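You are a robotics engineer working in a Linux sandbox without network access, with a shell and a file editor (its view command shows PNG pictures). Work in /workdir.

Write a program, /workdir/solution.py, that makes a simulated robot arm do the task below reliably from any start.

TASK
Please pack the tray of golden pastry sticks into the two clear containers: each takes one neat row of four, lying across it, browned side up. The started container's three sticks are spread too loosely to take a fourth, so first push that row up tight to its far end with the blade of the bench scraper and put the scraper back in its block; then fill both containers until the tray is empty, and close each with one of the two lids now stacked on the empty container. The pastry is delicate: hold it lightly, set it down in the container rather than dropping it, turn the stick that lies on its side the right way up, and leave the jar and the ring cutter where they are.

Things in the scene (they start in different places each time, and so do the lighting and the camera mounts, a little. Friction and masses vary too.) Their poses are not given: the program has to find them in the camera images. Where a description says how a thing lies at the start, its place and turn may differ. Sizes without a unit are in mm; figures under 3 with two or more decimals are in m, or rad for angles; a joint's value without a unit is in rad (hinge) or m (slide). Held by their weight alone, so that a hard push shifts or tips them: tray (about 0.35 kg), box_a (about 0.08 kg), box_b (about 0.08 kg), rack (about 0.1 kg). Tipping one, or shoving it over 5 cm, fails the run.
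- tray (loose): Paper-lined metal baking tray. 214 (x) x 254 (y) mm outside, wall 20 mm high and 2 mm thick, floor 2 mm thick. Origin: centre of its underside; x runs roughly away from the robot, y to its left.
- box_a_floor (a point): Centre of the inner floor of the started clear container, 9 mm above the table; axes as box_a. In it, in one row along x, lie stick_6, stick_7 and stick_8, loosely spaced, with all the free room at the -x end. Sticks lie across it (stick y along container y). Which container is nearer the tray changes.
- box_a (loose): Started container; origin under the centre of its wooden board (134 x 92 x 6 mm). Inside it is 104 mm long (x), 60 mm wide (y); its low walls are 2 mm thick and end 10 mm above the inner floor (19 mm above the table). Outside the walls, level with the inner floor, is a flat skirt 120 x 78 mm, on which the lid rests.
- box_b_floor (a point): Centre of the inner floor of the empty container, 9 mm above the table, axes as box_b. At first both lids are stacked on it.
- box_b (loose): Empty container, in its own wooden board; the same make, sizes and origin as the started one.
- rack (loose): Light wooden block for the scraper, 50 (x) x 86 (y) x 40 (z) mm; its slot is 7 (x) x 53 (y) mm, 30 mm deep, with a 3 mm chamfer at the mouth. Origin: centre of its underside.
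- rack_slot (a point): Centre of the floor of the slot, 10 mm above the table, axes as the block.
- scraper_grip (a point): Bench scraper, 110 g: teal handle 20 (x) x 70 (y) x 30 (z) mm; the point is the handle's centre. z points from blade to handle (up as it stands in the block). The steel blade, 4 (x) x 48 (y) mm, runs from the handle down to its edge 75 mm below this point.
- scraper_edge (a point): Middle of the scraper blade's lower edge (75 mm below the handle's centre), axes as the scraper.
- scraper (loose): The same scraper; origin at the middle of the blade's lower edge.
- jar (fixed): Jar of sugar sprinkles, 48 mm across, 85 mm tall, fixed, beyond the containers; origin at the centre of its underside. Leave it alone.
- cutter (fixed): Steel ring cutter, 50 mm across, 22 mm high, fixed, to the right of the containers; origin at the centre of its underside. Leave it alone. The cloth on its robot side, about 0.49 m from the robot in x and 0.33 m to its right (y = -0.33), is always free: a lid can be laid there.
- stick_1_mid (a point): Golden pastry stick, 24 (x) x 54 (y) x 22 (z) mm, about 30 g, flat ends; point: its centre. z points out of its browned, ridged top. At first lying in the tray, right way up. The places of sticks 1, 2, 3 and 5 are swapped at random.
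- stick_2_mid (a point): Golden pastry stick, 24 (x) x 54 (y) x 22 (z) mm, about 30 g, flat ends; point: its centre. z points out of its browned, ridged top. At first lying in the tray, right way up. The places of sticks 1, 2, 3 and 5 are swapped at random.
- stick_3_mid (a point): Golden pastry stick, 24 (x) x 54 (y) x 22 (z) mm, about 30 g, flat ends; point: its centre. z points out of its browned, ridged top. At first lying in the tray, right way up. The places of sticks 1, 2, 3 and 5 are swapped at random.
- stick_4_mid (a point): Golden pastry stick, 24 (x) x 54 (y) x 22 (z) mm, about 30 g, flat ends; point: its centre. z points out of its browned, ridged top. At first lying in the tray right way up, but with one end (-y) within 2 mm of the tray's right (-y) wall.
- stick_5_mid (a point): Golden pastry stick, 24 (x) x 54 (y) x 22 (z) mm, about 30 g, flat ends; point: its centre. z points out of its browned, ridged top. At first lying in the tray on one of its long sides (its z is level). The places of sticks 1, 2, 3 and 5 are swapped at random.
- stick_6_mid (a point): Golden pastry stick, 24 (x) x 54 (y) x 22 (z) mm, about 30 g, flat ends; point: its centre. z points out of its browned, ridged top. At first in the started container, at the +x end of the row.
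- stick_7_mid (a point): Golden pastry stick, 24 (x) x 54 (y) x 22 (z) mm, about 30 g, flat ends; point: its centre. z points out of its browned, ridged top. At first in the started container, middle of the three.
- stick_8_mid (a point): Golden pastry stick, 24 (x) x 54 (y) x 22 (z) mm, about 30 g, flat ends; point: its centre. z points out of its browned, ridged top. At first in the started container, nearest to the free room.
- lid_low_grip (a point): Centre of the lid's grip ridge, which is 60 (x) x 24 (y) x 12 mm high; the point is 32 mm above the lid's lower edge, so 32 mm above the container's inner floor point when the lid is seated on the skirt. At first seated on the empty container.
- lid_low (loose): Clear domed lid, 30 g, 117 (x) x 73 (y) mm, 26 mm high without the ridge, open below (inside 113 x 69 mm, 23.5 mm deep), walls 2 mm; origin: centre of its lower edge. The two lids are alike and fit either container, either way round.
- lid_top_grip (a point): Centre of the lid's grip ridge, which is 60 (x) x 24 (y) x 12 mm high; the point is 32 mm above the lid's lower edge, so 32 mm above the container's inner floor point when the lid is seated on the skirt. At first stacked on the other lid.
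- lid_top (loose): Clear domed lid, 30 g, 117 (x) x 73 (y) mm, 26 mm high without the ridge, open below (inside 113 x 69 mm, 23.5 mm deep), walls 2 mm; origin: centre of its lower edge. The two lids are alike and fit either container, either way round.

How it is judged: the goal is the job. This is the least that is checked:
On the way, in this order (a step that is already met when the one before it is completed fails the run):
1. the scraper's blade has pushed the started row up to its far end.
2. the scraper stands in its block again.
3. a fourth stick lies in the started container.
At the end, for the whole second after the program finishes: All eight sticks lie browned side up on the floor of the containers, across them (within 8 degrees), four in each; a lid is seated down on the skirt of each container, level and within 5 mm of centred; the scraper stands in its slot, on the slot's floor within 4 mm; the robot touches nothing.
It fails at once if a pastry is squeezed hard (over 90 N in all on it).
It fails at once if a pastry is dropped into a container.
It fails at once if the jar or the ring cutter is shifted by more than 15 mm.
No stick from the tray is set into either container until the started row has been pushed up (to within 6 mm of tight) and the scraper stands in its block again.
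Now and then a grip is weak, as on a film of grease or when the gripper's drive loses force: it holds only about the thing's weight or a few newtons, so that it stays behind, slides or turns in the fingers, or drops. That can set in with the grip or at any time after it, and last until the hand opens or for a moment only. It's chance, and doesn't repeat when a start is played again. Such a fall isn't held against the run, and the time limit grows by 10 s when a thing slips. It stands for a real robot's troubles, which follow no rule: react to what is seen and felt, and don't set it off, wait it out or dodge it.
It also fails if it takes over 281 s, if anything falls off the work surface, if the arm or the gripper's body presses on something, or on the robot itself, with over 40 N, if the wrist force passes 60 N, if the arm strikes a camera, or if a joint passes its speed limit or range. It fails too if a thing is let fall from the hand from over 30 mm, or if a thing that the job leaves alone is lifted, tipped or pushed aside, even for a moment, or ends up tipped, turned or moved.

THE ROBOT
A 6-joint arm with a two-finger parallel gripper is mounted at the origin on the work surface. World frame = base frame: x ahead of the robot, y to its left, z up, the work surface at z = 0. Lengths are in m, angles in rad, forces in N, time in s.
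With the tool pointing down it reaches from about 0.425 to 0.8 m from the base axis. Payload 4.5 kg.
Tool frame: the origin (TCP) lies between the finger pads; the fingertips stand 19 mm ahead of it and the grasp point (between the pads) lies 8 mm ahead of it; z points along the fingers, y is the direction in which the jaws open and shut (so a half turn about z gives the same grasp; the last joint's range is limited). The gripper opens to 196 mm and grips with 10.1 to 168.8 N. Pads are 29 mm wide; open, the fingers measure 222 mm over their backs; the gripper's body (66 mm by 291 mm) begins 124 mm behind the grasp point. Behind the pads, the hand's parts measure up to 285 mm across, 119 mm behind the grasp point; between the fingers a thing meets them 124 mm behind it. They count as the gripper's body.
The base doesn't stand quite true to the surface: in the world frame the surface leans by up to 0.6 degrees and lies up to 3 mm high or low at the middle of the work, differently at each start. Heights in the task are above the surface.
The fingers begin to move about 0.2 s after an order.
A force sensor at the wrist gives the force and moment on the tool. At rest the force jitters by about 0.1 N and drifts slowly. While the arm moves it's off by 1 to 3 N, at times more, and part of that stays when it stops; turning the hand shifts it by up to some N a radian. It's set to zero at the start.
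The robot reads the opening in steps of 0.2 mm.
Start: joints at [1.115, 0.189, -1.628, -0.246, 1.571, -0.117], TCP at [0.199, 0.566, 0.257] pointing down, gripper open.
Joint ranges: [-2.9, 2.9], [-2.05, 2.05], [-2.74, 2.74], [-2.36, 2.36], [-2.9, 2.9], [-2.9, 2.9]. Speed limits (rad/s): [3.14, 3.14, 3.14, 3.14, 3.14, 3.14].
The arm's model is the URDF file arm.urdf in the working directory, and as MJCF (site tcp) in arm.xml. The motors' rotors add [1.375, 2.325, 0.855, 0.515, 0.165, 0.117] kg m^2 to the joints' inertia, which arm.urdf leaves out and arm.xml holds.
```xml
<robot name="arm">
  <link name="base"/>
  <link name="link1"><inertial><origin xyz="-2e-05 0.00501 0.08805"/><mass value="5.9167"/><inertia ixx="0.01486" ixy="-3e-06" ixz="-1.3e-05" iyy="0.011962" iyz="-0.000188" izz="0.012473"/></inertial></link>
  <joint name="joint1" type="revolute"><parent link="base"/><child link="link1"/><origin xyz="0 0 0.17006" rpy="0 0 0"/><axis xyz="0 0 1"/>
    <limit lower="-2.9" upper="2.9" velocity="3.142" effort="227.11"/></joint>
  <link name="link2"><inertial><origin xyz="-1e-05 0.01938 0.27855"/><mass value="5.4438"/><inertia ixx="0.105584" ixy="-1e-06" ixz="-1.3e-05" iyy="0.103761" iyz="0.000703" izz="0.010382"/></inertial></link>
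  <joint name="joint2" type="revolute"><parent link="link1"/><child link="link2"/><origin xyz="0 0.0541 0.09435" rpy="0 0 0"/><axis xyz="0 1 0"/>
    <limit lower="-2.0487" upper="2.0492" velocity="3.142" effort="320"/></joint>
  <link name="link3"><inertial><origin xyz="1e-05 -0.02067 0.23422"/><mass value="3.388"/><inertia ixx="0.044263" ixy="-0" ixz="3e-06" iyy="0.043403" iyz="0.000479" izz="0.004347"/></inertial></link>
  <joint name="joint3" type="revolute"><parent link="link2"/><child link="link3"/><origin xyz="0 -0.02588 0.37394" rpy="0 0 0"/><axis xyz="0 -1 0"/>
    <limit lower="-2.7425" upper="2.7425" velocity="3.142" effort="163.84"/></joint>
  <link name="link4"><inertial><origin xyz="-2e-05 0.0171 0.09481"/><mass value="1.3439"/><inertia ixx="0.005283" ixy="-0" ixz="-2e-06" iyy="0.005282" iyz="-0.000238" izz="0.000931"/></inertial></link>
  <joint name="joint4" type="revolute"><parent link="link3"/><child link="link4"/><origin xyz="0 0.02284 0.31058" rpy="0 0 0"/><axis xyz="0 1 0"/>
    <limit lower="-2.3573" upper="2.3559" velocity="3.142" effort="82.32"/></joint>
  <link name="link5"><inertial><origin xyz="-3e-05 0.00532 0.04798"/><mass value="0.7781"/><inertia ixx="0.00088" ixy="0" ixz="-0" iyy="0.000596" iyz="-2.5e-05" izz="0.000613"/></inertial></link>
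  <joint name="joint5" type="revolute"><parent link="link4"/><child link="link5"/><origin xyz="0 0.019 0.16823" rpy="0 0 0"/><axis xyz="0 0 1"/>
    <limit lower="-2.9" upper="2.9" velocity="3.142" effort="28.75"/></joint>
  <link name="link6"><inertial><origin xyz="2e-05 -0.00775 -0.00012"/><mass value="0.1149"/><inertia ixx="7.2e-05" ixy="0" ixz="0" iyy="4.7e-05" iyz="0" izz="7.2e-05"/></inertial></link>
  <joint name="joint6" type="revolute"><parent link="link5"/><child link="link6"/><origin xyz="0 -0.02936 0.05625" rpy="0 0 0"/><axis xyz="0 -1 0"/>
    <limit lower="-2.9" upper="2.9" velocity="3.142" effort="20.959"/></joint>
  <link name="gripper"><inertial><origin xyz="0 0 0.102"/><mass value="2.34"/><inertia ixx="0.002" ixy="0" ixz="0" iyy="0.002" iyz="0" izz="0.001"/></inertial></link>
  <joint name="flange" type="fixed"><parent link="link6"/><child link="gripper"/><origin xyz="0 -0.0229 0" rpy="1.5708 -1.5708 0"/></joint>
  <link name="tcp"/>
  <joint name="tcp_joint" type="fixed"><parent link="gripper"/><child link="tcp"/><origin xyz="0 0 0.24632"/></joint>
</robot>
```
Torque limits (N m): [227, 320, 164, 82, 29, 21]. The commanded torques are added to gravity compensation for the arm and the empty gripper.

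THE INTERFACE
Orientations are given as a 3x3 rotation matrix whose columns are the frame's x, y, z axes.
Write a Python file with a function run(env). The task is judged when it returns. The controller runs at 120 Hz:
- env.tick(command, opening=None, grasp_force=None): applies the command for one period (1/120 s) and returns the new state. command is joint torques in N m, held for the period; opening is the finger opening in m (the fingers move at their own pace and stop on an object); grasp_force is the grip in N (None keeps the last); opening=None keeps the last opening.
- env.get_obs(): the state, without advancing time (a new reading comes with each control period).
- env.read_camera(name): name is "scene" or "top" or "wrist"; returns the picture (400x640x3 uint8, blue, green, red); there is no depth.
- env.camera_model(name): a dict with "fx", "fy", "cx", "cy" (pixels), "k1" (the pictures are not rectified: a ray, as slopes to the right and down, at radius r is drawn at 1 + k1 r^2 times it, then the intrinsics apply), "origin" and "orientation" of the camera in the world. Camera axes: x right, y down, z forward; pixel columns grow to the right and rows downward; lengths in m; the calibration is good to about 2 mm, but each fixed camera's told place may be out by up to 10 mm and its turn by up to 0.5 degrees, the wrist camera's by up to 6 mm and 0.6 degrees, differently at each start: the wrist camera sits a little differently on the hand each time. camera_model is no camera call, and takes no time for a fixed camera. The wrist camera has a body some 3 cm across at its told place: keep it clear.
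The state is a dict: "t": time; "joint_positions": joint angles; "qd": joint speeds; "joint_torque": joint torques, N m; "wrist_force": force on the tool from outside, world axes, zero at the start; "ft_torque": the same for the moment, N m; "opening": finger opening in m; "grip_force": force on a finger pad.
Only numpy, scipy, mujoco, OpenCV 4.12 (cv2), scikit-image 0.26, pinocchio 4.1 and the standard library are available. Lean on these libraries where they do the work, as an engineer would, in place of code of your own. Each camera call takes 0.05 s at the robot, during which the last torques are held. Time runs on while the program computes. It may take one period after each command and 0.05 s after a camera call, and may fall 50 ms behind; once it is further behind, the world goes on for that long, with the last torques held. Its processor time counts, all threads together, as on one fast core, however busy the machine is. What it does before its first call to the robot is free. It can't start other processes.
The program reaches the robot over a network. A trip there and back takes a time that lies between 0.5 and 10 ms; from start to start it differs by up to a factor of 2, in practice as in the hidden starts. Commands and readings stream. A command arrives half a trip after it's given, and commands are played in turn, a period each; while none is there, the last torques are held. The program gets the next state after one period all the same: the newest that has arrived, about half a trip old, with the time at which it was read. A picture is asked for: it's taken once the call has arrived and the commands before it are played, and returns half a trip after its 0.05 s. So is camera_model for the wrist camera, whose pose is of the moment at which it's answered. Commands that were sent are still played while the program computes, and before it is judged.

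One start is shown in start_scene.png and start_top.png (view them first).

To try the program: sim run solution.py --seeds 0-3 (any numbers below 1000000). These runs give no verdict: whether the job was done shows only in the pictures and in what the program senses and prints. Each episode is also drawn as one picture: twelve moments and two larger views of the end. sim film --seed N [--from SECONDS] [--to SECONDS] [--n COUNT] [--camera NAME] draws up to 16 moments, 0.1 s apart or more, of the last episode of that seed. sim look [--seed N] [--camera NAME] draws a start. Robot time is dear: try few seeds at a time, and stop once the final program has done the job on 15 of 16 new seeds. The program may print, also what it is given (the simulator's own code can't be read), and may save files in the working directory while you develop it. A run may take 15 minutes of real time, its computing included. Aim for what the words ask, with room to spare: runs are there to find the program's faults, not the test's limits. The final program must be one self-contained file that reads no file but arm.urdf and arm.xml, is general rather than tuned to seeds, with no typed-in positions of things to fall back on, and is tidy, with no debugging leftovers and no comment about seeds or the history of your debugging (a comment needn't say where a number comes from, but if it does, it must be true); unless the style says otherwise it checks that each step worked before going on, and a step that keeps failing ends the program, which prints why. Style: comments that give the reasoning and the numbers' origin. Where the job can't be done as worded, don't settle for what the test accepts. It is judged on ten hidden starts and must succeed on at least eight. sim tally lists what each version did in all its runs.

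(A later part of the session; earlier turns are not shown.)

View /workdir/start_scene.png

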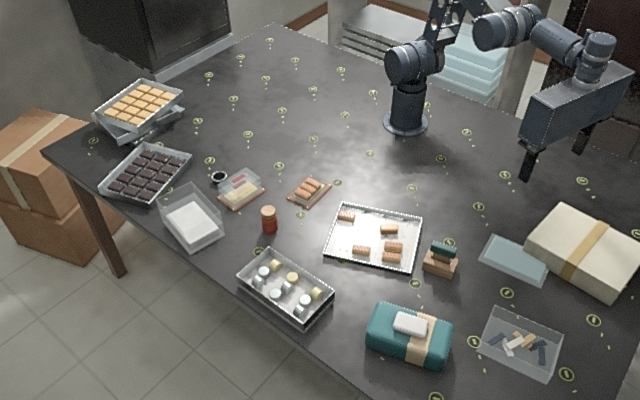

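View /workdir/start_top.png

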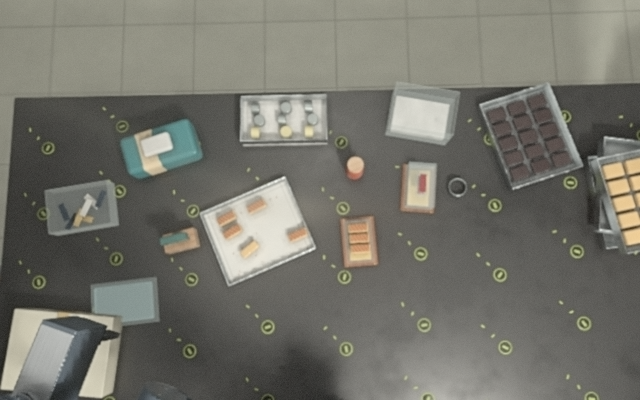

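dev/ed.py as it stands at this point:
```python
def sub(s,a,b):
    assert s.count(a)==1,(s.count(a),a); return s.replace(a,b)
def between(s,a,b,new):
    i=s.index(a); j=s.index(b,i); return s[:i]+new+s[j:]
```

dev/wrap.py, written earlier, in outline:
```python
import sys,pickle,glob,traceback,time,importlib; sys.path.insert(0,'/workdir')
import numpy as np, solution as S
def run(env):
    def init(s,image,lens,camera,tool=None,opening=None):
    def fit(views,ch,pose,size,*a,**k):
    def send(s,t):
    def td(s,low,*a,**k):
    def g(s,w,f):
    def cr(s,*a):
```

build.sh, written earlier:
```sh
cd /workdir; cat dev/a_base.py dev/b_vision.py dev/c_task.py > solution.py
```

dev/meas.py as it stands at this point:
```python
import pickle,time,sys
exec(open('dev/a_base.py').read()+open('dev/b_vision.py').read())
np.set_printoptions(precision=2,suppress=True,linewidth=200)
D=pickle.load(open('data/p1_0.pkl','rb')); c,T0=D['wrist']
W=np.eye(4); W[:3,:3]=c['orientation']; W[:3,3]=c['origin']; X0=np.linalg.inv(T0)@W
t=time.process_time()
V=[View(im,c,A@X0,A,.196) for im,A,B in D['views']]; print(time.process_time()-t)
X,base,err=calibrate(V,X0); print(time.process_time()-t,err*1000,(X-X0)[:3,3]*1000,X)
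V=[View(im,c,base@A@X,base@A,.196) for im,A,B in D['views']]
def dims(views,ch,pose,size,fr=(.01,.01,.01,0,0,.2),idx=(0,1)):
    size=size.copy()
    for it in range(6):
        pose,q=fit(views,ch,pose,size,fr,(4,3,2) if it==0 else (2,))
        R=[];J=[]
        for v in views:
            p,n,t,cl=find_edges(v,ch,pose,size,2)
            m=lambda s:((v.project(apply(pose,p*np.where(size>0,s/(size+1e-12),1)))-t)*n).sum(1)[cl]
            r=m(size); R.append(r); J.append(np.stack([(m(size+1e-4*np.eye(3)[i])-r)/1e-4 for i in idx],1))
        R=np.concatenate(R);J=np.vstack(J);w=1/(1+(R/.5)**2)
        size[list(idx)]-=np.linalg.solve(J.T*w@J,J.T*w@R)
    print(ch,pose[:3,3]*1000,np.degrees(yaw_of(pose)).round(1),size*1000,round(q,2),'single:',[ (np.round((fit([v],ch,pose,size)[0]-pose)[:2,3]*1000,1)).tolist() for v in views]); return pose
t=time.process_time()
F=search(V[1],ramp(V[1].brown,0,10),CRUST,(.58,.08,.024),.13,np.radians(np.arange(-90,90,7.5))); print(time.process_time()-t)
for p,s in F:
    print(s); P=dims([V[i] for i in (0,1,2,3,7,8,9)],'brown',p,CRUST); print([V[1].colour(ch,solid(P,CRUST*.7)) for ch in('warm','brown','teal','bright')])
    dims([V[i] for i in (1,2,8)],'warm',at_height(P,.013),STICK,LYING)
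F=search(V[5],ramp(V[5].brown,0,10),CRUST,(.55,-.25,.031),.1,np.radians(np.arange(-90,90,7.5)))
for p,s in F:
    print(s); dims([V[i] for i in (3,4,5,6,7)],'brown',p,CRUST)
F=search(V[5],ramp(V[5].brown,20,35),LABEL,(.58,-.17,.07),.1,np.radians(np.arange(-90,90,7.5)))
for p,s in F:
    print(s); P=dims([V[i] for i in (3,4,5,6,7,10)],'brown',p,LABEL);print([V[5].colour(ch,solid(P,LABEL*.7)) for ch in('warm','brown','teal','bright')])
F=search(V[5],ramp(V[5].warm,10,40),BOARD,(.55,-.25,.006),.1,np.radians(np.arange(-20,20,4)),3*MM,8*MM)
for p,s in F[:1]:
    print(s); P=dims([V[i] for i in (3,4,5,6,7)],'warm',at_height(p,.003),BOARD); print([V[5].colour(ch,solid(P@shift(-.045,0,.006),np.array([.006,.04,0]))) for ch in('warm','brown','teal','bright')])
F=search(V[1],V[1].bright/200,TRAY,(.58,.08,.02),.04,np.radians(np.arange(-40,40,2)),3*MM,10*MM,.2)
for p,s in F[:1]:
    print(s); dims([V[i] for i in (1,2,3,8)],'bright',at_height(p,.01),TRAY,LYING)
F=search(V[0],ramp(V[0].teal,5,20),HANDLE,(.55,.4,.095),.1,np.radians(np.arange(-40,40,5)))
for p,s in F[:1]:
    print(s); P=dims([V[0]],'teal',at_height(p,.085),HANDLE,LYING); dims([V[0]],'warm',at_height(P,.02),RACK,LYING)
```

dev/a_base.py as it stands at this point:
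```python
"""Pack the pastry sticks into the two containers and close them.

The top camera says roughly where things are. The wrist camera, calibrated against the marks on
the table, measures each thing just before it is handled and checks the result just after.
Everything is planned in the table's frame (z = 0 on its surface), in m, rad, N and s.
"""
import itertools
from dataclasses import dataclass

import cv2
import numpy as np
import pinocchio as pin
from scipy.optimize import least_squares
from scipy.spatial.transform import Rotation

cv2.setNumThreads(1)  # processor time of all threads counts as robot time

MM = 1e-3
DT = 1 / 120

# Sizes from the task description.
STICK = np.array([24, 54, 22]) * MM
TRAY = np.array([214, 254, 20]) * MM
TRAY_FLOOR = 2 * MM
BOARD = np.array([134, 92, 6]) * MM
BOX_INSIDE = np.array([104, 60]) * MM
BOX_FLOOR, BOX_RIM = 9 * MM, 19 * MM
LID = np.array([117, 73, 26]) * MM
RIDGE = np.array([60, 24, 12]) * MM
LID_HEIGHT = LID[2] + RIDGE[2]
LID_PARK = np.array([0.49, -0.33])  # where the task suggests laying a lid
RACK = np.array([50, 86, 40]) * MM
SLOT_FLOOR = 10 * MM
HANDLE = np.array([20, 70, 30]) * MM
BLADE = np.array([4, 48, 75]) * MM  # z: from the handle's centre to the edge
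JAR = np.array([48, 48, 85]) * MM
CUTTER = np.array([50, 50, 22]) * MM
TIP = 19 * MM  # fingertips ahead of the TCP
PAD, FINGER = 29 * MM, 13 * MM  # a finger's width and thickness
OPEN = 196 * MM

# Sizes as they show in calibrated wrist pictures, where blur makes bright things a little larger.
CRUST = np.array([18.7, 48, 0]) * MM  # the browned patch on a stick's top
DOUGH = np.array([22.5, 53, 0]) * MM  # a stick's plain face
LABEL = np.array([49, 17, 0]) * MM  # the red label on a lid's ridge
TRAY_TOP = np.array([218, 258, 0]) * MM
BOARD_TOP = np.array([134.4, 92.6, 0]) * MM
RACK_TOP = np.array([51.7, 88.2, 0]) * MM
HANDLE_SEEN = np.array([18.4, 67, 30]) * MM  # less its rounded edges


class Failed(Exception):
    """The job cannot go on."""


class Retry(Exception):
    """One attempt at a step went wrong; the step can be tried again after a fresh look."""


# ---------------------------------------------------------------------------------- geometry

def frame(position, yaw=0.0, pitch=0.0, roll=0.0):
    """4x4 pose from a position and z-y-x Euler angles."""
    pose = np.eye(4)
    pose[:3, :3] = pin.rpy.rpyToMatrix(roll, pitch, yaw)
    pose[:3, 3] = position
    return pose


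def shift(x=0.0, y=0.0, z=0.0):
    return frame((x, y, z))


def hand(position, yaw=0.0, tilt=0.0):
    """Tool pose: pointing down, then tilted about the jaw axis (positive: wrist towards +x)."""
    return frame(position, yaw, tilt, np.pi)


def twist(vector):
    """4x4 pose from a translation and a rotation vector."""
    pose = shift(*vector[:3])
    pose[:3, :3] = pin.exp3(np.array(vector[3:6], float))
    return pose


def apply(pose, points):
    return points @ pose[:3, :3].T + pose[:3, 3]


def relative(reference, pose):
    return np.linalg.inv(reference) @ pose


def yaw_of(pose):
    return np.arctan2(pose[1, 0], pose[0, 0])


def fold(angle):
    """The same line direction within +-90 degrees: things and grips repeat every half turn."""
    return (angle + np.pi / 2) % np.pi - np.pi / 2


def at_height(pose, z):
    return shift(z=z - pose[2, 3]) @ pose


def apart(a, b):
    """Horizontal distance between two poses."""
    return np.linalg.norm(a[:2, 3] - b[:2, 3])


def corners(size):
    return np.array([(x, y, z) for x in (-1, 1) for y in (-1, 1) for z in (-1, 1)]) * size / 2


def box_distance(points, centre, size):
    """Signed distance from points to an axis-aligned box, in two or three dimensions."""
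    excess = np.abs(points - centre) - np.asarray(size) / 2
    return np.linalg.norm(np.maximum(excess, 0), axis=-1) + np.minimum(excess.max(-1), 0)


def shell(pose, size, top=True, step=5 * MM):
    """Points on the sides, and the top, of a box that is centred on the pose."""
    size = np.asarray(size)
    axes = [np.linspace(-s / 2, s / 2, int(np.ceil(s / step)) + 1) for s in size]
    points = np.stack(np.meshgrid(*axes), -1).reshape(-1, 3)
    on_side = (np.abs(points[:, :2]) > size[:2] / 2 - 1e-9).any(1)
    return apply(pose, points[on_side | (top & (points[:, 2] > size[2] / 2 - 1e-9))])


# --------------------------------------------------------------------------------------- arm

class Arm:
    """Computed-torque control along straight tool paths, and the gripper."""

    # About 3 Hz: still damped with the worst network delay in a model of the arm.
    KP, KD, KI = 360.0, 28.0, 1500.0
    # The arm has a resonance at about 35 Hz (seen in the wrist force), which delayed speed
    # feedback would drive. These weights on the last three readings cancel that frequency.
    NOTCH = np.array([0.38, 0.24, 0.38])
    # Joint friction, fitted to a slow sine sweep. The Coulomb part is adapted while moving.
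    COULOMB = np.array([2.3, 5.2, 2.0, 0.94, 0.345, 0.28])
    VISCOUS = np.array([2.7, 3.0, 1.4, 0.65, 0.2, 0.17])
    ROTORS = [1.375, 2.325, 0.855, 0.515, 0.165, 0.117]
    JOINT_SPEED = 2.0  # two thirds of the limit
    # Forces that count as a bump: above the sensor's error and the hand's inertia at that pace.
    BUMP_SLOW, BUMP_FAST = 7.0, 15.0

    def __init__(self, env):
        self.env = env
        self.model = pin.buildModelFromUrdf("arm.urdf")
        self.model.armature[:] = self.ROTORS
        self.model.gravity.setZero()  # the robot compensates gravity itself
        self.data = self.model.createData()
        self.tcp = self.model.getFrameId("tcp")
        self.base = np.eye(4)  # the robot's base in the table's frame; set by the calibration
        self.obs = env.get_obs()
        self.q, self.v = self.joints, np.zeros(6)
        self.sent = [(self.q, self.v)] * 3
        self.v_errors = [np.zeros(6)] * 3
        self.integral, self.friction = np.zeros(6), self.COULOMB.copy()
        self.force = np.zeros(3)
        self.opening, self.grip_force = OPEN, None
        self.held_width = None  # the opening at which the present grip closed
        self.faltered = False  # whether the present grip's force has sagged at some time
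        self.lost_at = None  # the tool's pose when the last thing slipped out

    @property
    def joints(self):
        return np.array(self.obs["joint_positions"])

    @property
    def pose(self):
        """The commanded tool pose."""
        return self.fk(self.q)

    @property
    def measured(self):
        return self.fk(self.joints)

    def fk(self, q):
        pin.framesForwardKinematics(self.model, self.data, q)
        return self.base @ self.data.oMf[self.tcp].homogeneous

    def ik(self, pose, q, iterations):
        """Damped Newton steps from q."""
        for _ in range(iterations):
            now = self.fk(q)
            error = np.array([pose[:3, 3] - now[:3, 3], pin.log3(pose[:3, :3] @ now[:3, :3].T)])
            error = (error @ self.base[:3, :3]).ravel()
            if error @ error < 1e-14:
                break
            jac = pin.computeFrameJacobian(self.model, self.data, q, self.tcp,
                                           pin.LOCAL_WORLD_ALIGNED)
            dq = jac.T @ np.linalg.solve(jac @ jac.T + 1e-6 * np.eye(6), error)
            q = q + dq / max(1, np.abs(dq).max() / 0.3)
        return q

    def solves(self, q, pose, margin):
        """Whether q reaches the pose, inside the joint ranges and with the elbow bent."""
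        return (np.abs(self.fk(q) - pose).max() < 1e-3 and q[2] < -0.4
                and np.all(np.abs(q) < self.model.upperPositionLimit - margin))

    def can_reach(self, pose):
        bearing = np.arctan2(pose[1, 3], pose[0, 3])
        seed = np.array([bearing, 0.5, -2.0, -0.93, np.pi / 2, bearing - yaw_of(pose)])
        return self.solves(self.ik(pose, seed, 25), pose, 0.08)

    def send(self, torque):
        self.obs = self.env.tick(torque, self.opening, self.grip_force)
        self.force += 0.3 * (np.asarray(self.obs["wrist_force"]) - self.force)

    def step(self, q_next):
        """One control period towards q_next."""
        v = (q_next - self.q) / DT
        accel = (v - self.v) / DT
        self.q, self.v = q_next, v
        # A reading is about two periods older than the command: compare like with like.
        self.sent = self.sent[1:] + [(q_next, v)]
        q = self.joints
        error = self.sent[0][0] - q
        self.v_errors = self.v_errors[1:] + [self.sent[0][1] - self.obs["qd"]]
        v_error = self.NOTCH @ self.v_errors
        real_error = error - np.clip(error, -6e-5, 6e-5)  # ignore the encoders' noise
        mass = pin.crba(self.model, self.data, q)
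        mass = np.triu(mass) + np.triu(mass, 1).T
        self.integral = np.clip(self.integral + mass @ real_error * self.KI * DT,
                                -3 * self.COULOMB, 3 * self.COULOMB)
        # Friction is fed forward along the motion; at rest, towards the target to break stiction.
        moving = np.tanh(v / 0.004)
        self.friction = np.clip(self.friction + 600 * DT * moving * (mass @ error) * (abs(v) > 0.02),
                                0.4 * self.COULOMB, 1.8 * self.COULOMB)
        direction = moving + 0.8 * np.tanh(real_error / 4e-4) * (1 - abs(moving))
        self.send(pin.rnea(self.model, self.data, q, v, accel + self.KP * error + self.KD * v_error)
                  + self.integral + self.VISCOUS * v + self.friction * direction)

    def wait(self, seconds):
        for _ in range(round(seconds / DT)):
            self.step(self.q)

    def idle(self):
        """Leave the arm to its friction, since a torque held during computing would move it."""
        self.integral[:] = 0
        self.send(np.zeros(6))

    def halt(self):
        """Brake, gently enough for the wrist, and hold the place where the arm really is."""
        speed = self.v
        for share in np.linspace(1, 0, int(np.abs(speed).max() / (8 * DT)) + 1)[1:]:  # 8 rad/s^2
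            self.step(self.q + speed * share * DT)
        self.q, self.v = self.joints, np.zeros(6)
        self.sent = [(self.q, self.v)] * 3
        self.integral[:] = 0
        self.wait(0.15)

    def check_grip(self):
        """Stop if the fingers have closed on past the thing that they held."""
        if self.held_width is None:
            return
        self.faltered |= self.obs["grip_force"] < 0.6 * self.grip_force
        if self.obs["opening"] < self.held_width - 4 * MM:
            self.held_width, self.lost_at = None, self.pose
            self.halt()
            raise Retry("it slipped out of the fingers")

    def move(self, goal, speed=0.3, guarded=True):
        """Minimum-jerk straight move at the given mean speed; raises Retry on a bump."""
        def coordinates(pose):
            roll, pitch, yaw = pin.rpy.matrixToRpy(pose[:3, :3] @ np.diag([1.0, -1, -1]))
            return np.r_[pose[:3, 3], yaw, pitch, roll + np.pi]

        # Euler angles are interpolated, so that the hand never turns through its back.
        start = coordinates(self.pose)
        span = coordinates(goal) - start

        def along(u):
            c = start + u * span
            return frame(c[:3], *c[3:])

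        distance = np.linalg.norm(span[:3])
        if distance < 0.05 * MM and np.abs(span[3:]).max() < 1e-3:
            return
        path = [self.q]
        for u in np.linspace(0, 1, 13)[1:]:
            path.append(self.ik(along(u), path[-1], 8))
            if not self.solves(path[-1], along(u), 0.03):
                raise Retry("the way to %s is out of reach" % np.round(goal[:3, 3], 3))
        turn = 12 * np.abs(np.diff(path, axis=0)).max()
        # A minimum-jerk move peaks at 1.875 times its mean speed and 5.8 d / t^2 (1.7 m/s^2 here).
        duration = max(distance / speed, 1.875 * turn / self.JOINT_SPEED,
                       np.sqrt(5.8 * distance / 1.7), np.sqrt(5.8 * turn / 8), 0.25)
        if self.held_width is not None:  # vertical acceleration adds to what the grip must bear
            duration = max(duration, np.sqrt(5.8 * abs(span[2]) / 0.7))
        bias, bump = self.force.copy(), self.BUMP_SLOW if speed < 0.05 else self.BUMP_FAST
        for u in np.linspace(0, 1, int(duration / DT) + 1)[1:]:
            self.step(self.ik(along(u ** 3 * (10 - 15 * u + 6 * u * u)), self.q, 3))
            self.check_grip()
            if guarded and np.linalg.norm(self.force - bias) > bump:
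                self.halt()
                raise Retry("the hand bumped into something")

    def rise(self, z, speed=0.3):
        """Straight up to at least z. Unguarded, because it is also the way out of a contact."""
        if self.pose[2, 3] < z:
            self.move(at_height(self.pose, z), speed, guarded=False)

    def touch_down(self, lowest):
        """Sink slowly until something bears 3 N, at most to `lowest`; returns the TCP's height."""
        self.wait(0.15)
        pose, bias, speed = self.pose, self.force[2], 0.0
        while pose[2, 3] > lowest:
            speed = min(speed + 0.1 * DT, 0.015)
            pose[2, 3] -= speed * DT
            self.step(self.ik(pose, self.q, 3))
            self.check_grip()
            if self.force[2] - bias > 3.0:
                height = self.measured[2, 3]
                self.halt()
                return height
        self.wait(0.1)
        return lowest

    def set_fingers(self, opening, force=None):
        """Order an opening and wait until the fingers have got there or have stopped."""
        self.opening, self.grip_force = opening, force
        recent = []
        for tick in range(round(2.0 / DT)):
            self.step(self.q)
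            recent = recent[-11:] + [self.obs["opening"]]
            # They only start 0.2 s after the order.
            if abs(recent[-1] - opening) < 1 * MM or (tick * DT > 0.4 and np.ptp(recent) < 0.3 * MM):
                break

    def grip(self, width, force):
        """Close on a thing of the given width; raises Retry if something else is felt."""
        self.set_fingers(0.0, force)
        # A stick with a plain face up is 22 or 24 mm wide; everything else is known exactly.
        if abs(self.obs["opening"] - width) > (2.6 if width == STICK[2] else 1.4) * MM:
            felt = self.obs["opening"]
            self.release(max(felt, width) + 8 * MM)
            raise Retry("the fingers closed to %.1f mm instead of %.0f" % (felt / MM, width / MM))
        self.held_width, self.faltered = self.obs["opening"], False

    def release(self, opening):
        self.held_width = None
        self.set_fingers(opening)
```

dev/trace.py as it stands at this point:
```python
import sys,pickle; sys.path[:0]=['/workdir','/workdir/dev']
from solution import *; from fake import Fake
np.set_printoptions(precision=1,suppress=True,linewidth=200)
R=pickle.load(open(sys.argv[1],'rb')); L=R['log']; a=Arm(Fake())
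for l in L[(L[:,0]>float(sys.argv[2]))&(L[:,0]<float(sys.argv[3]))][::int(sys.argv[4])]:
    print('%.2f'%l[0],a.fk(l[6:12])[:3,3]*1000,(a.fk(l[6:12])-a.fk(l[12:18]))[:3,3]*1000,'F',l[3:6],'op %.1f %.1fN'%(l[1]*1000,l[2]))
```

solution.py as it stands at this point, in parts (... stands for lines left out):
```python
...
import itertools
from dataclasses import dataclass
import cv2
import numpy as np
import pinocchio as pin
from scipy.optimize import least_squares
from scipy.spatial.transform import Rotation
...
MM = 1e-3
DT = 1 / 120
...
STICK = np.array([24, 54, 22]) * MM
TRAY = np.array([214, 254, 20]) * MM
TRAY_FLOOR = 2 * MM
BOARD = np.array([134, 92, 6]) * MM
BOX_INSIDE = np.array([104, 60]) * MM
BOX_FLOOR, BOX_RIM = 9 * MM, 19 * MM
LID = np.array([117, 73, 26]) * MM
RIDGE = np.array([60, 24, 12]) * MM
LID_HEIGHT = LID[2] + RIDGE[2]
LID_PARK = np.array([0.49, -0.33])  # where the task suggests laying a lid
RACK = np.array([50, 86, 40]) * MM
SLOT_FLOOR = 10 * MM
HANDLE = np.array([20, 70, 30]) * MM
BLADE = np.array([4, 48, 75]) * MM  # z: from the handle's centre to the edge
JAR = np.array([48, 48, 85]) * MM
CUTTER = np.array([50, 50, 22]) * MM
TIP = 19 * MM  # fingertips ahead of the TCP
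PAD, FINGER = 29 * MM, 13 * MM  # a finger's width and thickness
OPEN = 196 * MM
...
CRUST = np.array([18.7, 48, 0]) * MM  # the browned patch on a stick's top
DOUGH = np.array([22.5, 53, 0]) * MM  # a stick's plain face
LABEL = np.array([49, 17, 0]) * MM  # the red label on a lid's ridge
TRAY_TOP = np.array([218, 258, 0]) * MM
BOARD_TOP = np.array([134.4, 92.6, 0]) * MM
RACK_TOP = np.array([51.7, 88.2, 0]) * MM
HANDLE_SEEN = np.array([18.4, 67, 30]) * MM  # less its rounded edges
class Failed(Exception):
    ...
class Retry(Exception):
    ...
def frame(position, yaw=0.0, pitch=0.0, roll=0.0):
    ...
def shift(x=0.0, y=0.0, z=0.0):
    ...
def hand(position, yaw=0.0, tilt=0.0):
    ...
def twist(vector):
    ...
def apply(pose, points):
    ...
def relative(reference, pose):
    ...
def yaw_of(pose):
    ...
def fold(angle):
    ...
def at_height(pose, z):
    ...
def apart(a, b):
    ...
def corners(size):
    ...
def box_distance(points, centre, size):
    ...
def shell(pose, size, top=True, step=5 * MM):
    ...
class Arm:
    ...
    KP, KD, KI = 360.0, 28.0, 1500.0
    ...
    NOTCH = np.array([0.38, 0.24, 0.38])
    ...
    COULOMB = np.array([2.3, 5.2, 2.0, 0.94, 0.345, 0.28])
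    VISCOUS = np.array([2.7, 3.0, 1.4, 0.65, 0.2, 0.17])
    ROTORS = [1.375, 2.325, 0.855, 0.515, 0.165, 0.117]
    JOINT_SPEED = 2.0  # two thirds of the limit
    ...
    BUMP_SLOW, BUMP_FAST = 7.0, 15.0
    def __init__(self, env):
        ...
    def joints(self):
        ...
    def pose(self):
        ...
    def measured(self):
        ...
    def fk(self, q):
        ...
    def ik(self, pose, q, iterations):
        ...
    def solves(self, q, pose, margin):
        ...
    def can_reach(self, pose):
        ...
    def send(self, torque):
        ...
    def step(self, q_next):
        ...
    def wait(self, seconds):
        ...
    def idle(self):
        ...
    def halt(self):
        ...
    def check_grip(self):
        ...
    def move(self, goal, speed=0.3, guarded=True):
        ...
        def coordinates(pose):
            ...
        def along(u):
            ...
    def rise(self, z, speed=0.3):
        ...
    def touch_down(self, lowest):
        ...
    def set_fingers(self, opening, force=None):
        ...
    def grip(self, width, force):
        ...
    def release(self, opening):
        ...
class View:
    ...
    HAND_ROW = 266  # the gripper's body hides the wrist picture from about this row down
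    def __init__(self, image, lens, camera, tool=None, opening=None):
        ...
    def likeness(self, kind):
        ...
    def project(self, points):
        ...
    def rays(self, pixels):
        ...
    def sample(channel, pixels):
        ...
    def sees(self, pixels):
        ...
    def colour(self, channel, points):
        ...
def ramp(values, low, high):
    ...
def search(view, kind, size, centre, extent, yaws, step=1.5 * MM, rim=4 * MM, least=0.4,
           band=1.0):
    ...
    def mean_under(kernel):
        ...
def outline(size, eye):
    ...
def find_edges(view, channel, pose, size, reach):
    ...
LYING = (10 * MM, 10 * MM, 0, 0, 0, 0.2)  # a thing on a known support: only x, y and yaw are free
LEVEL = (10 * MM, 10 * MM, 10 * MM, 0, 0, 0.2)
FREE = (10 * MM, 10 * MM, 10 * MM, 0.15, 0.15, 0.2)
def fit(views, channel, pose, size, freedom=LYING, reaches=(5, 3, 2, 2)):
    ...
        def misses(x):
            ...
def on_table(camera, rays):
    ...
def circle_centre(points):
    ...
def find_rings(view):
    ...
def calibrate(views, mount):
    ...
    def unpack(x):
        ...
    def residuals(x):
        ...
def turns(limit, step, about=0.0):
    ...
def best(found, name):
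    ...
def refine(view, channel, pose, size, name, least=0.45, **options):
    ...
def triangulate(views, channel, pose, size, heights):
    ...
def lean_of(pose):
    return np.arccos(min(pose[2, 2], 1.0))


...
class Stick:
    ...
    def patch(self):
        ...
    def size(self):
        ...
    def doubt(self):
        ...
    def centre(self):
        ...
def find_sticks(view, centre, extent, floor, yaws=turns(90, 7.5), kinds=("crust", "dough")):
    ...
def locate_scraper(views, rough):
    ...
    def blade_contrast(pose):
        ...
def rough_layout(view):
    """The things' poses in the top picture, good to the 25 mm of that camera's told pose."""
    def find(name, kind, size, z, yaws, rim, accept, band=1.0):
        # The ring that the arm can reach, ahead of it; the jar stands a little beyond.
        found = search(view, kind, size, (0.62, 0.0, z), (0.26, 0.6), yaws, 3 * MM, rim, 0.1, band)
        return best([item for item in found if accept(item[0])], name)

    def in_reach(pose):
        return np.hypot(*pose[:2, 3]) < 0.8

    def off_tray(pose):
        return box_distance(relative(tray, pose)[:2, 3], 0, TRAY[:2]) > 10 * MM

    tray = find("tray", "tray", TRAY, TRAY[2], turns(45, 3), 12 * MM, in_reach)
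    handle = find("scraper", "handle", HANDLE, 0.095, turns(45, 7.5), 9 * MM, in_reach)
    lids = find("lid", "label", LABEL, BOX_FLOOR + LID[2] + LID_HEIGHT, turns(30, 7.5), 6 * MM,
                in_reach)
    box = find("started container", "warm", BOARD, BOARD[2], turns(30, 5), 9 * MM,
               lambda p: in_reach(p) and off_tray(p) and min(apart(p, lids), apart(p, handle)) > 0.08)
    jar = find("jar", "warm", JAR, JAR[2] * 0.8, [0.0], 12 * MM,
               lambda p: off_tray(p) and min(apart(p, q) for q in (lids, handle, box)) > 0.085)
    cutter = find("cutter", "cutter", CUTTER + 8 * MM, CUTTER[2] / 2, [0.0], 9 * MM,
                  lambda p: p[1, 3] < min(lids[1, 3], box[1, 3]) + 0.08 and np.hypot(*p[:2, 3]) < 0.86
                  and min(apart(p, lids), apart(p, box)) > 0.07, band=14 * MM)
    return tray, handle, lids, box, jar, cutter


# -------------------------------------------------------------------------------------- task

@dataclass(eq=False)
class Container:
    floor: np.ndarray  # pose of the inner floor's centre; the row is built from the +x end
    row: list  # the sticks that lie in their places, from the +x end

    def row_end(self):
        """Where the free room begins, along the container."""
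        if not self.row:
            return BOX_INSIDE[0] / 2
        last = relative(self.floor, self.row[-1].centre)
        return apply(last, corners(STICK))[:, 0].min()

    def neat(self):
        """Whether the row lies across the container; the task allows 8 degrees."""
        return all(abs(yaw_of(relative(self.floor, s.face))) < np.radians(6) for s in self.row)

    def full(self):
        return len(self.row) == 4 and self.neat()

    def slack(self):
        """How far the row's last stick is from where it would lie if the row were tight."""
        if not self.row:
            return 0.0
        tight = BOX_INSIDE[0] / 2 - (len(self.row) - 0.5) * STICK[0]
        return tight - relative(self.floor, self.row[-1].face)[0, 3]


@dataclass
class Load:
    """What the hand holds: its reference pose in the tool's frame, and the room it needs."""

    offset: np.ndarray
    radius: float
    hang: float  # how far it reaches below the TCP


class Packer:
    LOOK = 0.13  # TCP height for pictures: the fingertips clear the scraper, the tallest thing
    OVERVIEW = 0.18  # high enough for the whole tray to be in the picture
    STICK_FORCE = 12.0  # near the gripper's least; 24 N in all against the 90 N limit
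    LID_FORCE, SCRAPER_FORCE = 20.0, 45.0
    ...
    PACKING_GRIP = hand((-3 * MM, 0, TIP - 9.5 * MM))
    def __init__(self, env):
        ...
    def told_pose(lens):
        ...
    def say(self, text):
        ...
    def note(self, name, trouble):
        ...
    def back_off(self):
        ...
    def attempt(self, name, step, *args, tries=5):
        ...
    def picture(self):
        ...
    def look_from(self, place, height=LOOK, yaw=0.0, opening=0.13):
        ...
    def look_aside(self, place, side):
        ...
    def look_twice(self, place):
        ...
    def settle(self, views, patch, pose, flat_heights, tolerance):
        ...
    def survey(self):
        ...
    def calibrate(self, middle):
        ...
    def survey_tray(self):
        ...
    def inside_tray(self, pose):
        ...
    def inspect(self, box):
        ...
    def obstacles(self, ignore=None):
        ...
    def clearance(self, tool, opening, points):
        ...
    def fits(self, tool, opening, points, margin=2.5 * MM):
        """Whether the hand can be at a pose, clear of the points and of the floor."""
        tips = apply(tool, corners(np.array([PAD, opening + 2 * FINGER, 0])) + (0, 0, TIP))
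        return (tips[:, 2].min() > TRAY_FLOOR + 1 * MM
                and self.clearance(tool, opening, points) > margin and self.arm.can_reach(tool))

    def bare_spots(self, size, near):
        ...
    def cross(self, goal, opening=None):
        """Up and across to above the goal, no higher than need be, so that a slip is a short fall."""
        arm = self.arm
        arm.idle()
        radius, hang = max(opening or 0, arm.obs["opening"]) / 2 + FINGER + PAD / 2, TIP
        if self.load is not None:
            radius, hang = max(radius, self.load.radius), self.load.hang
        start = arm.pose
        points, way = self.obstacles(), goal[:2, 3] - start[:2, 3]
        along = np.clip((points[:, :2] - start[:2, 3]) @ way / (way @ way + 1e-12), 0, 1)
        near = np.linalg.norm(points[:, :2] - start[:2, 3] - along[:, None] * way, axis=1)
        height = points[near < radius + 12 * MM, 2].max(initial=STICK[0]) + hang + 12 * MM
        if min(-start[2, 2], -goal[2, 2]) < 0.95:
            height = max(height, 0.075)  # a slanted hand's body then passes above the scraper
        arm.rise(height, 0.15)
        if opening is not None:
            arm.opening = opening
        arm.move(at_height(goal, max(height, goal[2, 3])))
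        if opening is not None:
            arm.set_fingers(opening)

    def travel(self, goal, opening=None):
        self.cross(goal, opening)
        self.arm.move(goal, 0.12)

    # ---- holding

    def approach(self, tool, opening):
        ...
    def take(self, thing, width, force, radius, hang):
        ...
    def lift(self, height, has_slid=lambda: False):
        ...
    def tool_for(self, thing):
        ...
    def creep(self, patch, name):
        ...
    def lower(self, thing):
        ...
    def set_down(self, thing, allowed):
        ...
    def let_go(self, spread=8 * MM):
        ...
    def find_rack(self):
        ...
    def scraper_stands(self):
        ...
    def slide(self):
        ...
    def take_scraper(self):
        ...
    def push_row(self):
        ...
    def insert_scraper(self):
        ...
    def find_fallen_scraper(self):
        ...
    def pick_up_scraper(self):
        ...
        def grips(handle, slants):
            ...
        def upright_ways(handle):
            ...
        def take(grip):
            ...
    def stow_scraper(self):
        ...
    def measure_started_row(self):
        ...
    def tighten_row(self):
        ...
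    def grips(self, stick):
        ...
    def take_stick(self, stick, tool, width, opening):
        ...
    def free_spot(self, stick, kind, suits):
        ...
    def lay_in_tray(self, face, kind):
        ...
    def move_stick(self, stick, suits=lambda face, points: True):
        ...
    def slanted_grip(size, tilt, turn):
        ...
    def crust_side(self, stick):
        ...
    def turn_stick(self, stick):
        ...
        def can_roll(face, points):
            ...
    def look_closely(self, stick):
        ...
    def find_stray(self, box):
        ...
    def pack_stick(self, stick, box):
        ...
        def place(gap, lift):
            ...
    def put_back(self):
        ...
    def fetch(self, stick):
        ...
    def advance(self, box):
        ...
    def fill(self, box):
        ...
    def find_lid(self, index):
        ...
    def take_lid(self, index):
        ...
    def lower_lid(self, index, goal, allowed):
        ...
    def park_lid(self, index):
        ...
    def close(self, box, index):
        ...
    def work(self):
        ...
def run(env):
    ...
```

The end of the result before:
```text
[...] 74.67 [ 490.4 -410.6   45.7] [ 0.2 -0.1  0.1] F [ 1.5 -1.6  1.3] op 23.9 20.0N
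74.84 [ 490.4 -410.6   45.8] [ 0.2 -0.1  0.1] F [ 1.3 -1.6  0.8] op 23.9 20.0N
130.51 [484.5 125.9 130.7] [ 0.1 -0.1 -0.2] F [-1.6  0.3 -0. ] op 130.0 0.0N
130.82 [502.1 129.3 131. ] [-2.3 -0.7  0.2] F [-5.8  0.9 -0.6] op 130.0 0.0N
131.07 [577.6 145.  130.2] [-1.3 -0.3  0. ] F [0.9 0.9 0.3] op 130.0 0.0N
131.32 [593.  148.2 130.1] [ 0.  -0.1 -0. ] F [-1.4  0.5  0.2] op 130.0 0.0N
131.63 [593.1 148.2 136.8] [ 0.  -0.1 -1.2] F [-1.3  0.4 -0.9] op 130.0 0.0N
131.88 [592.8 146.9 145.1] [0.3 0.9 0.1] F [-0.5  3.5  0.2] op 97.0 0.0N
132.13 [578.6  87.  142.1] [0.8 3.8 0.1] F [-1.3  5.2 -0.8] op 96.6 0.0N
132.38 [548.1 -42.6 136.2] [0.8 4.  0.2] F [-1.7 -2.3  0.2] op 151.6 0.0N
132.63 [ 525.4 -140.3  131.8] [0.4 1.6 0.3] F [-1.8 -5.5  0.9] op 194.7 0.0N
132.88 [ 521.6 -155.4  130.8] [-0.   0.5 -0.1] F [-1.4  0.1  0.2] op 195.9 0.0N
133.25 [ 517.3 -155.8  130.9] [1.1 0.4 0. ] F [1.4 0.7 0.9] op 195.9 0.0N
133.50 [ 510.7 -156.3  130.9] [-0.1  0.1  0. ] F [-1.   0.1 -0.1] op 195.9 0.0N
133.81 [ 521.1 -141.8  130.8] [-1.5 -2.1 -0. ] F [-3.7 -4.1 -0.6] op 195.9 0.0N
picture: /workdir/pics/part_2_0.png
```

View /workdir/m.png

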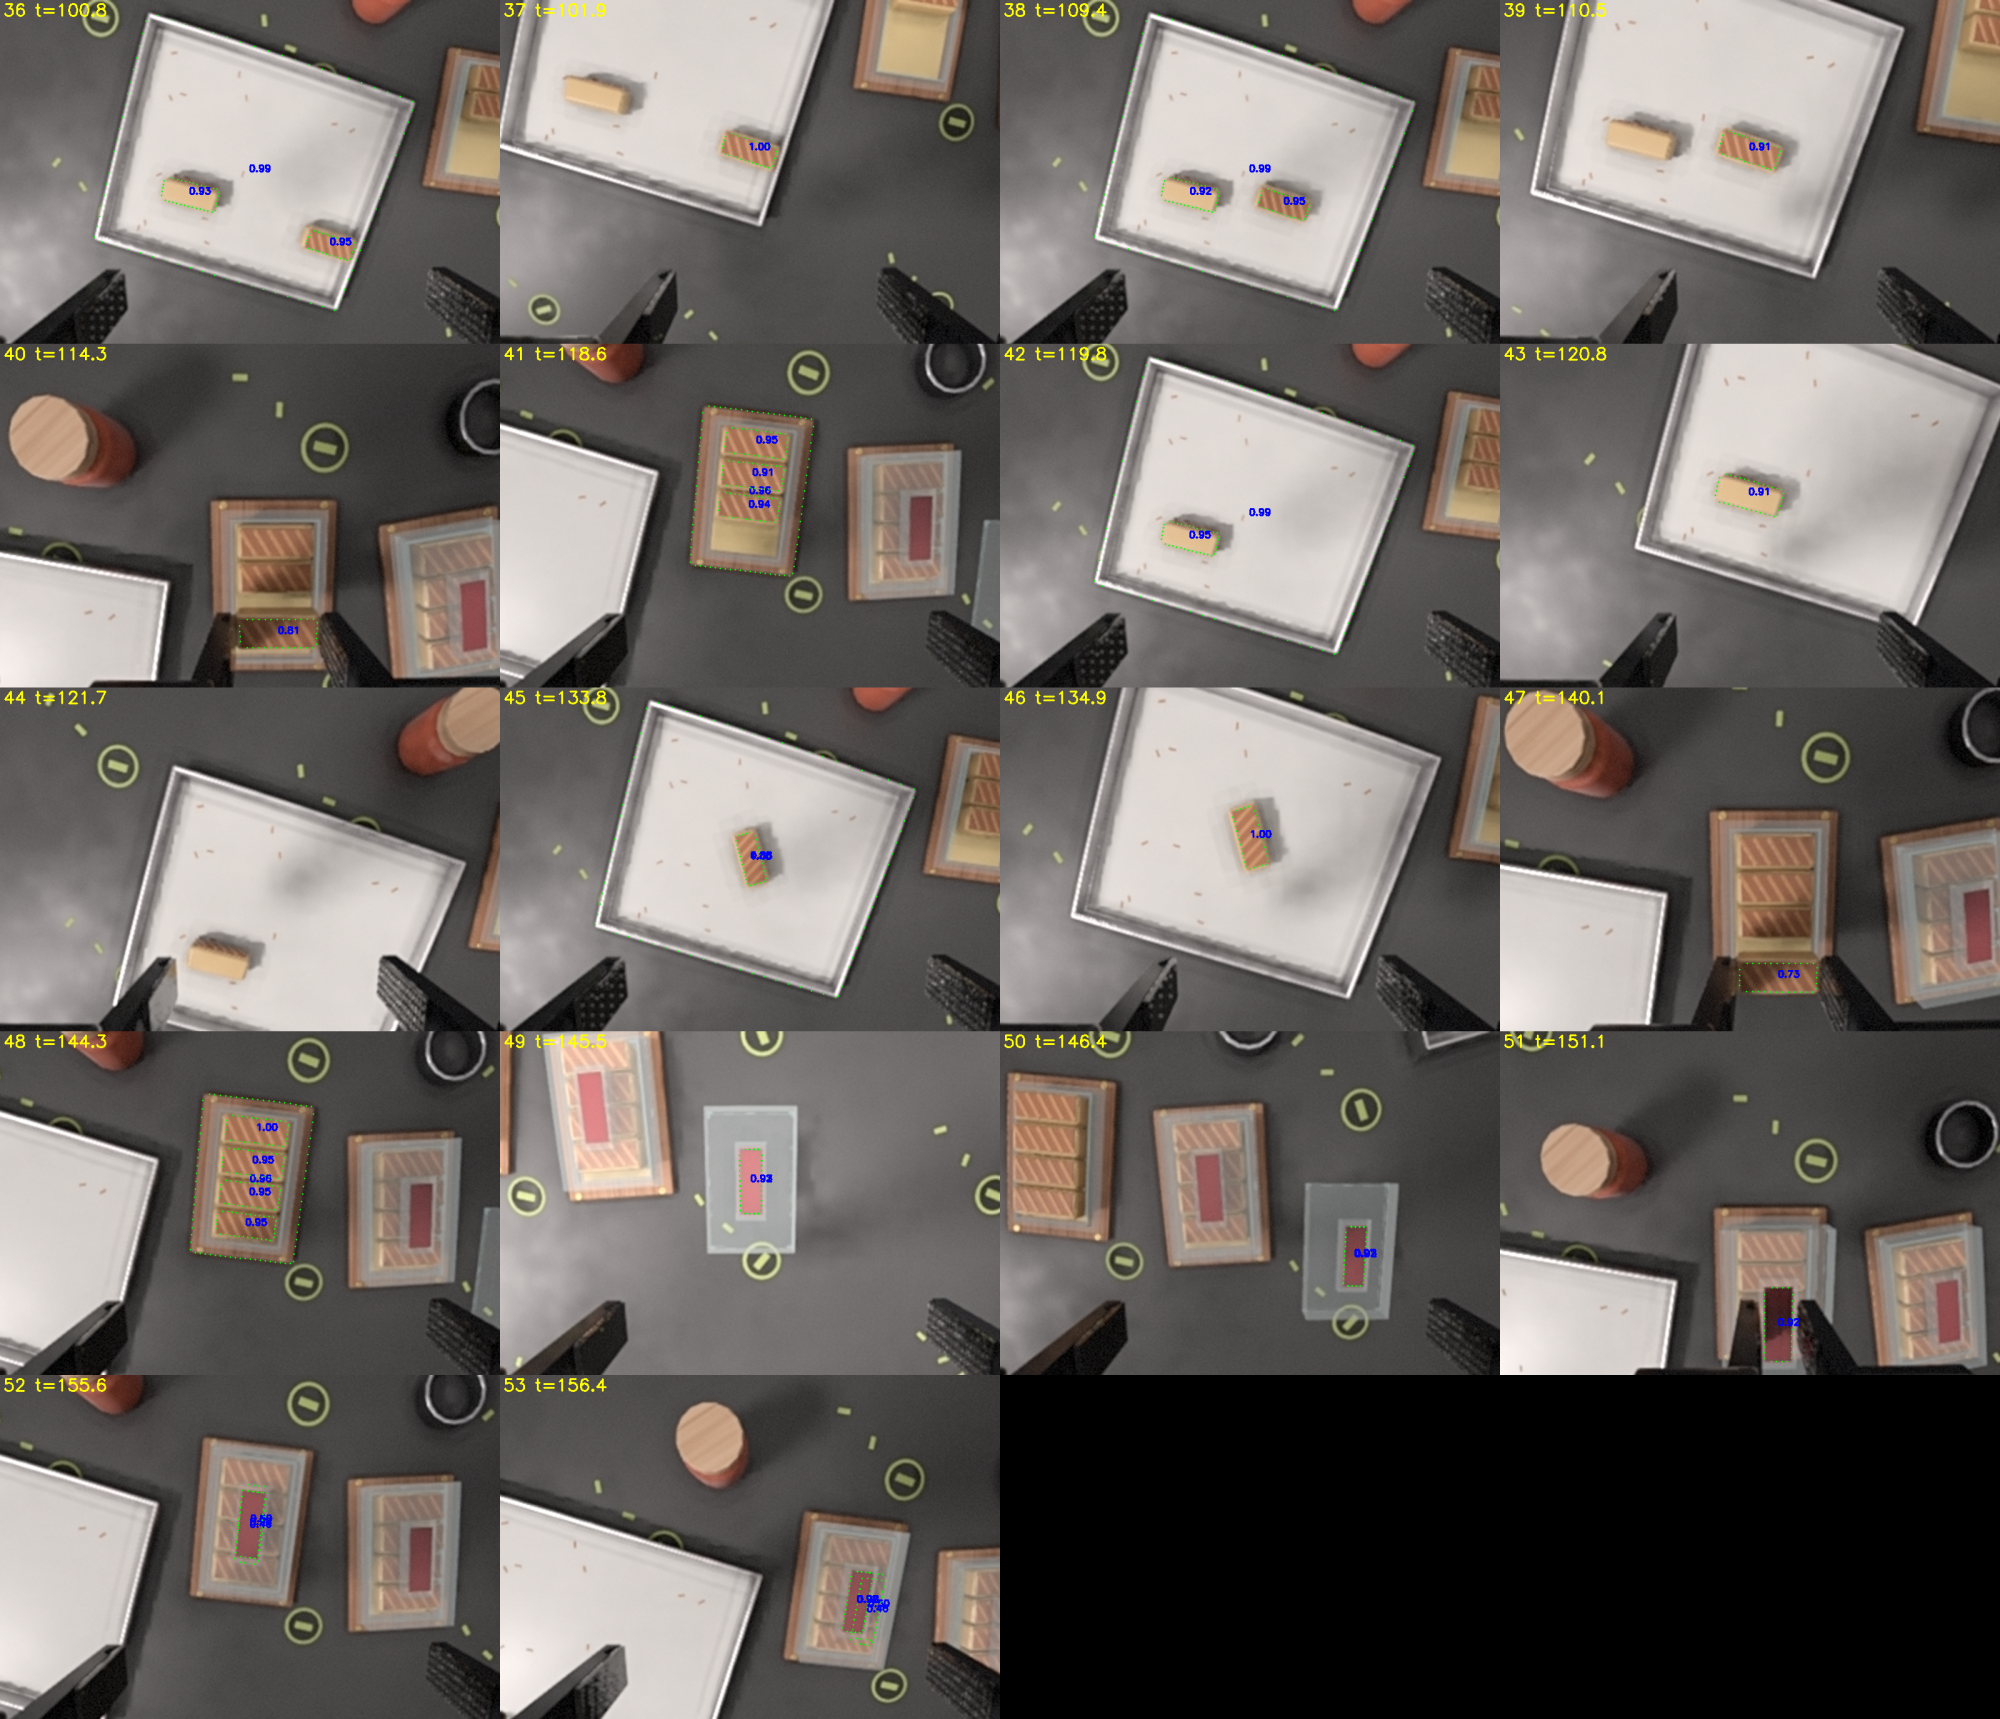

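```bash
cd /workdir; python3 - <<'EOF'
import sys; sys.path.insert(0,'dev')
from ed import *
a=open('dev/a_base.py').read()
a=sub(a,'''def corners(''','''def upright(tool):
    """The same tool pose without its slant."""
    return hand(tool[:3, 3], yaw_of(tool))


def line(start, goal):
    """The straight way between two tool poses, as a function of the share of it that is done.

    Euler angles are interpolated, so that the hand never turns through its back.
    """
    def coordinates(pose):
        roll, pitch, yaw = pin.rpy.matrixToRpy(pose[:3, :3] @ np.diag([1.0, -1, -1]))
        return np.r_[pose[:3, 3], yaw, pitch, roll + np.pi]

    first, last = coordinates(start), coordinates(goal)

    def pose_at(share):
        now = first + share * (last - first)
        return frame(now[:3], *now[3:])

    return pose_at


def corners(''')
a=between(a,"    def can_reach(","    def send(",'''    def trace(self, way, q, margin):
        """Joint angles at twelve steps along a way that starts at q; None if it leaves the reach."""
        path = [q]
        for share in np.linspace(0, 1, 13)[1:]:
            path.append(self.ik(way(share), path[-1], 8))
            if not self.solves(path[-1], way(share), margin):
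                return None
        return path

    def can_follow(self, *poses):
        """Whether the arm could go through these poses in turn, with some room in its joints."""
        bearing = np.arctan2(poses[0][1, 3], poses[0][0, 3])
        q = np.array([bearing, 0.5, -2.0, -0.93, np.pi / 2, bearing - yaw_of(poses[0])])  # elbow up
        path = [self.ik(poses[0], q, 25)]
        if not self.solves(path[0], poses[0], 0.08):
            return False
        for start, goal in zip(poses, poses[1:]):
            path = self.trace(line(start, goal), path[-1], 0.08)
            if path is None:
                return False
        return True

''')
a=between(a,"        def coordinates(pose):\n            roll","        # A minimum-jerk move peaks",'''        start = self.pose
        if np.abs(goal - start).max() < 1e-4:
            return
        way, distance = line(start, goal), np.linalg.norm((goal - start)[:3, 3])
        path = self.trace(way, self.q, 0.03)
        if path is None:
            raise Retry("the way to %s is out of reach" % np.round(goal[:3, 3], 3))
        turn = 12 * np.abs(np.diff(path, axis=0)).max()
''')
a=sub(a,"abs(span[2])","abs((goal - start)[2, 3])"); a=sub(a,"self.ik(along(u ** 3","self.ik(way(u ** 3")
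open('dev/a_base.py','w').write(a)
c=open('dev/c_task.py').read()
c=sub(c,'''        return (tips[:, 2].min() > TRAY_FLOOR + 1 * MM
                and self.clearance(tool, opening, points) > margin and self.arm.can_reach(tool))
''','''        above = at_height(tool, max(tool[2, 3] + 45 * MM, self.SLANT + 10 * MM))
        return (tips[:, 2].min() > TRAY_FLOOR + 1 * MM
                and self.clearance(tool, opening, points) > margin
                and self.arm.can_follow(tool, above, upright(above)))
''')
c=sub(c,'''    STICK_FORCE =''','''    SLANT = 0.075  # from this TCP height up, a slanted hand's body passes above the scraper
    STICK_FORCE =''')
c=between(c,"        if min(-start[2, 2], -goal[2, 2])","    def travel(",'''        # The arm reaches less far with the hand slanted, so it travels with it upright.
        if lean_of(start) > 0.1:
            arm.rise(max(self.SLANT, min(height, start[2, 3] + 30 * MM)), 0.15)
            arm.move(upright(at_height(arm.pose, max(height, arm.pose[2, 3]))))
        arm.rise(height, 0.15)
        if opening is not None:
            arm.opening = opening
        if lean_of(goal) > 0.1:
            arm.move(upright(at_height(goal, max(height, goal[2, 3], self.SLANT))))
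            height = self.SLANT if self.load is None else max(height, self.SLANT)
        arm.move(at_height(goal, max(height, goal[2, 3])))
        if opening is not None:
            arm.set_fingers(opening)

''')
c=sub(c,"np.arccos(min(pose[2, 2], 1.0))","np.arccos(min(abs(pose[2, 2]), 1.0))")
open('dev/c_task.py','w').write(c)
EOF
sh dev/build.sh
cat > dev/stage.py <<'EOF'
# development only: opens the fingers for a moment at chosen times, to exercise the recoveries
import sys,json; sys.path[:0]=['/workdir','/workdir/dev']
import wrap; S=wrap.S
PLAN=json.load(open('/workdir/dev/plan.json'))
def run(env):
    st=dict(n=0,t=None)
    g0=S.Arm.grip
    def g(s,w,f):
        g0(s,w,f); st['n']+=1; d=PLAN.get(str(st['n'])); st['t']=None if d is None else s.obs['t']+d; st['w']=w
    S.Arm.grip=g
    def send(s,torque):
        op=s.opening
        if st['t'] and st['t']<s.obs['t']<st['t']+PLAN.get('for',.25): op=st['w']+.003
        s.obs=s.env.tick(torque,op,s.grip_force); s.force+=.3*(s.obs['wrist_force']-s.force)
    S.Arm.send=send
    if PLAN.get('scraper_only'):
        def fill(s,b): raise S.Failed('staged end')
        S.Packer.fill=fill
    wrap.run(env)
EOF
echo '{"1":2.9,"for":0.4,"scraper_only":1}' > dev/plan.json; time sim run dev/stage.py --seeds 1
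```

```text
seed 1: ran (84.45 s, 20.94 s of it while the program computed)
  peaks (forces smoothed over 0.04 s; joint_speed as a share of its limit): {'wrist_N': 7.24, 'joint_speed': 0.62}
  printed:
     11.5 s  calibrated to 0.23 mm
     24.9 s  pushing the row up: it slipped out of the fingers
     32.6 s  stowing the scraper: the fallen scraper cannot be gripped
     43.9 s  stowing the scraper: the fallen scraper cannot be gripped
     55.6 s  stowing the scraper: the fallen scraper cannot be gripped
     67.3 s  stowing the scraper: the fallen scraper cannot be gripped
     78.9 s  stowing the scraper: the fallen scraper cannot be gripped
     82.9 s  stopped: stowing the scraper went wrong 5 times
    WEAK at [24.32, 24.77] min 0.0
    21.2 grip 19.7 45.0N | slide 0
    data/r_26961_201.pkl
seed 1 drawn, picture: /workdir/pics/film_11_1.png
1 run

real	1m14.104s
user	0m0.021s
sys	0m0.004s
```

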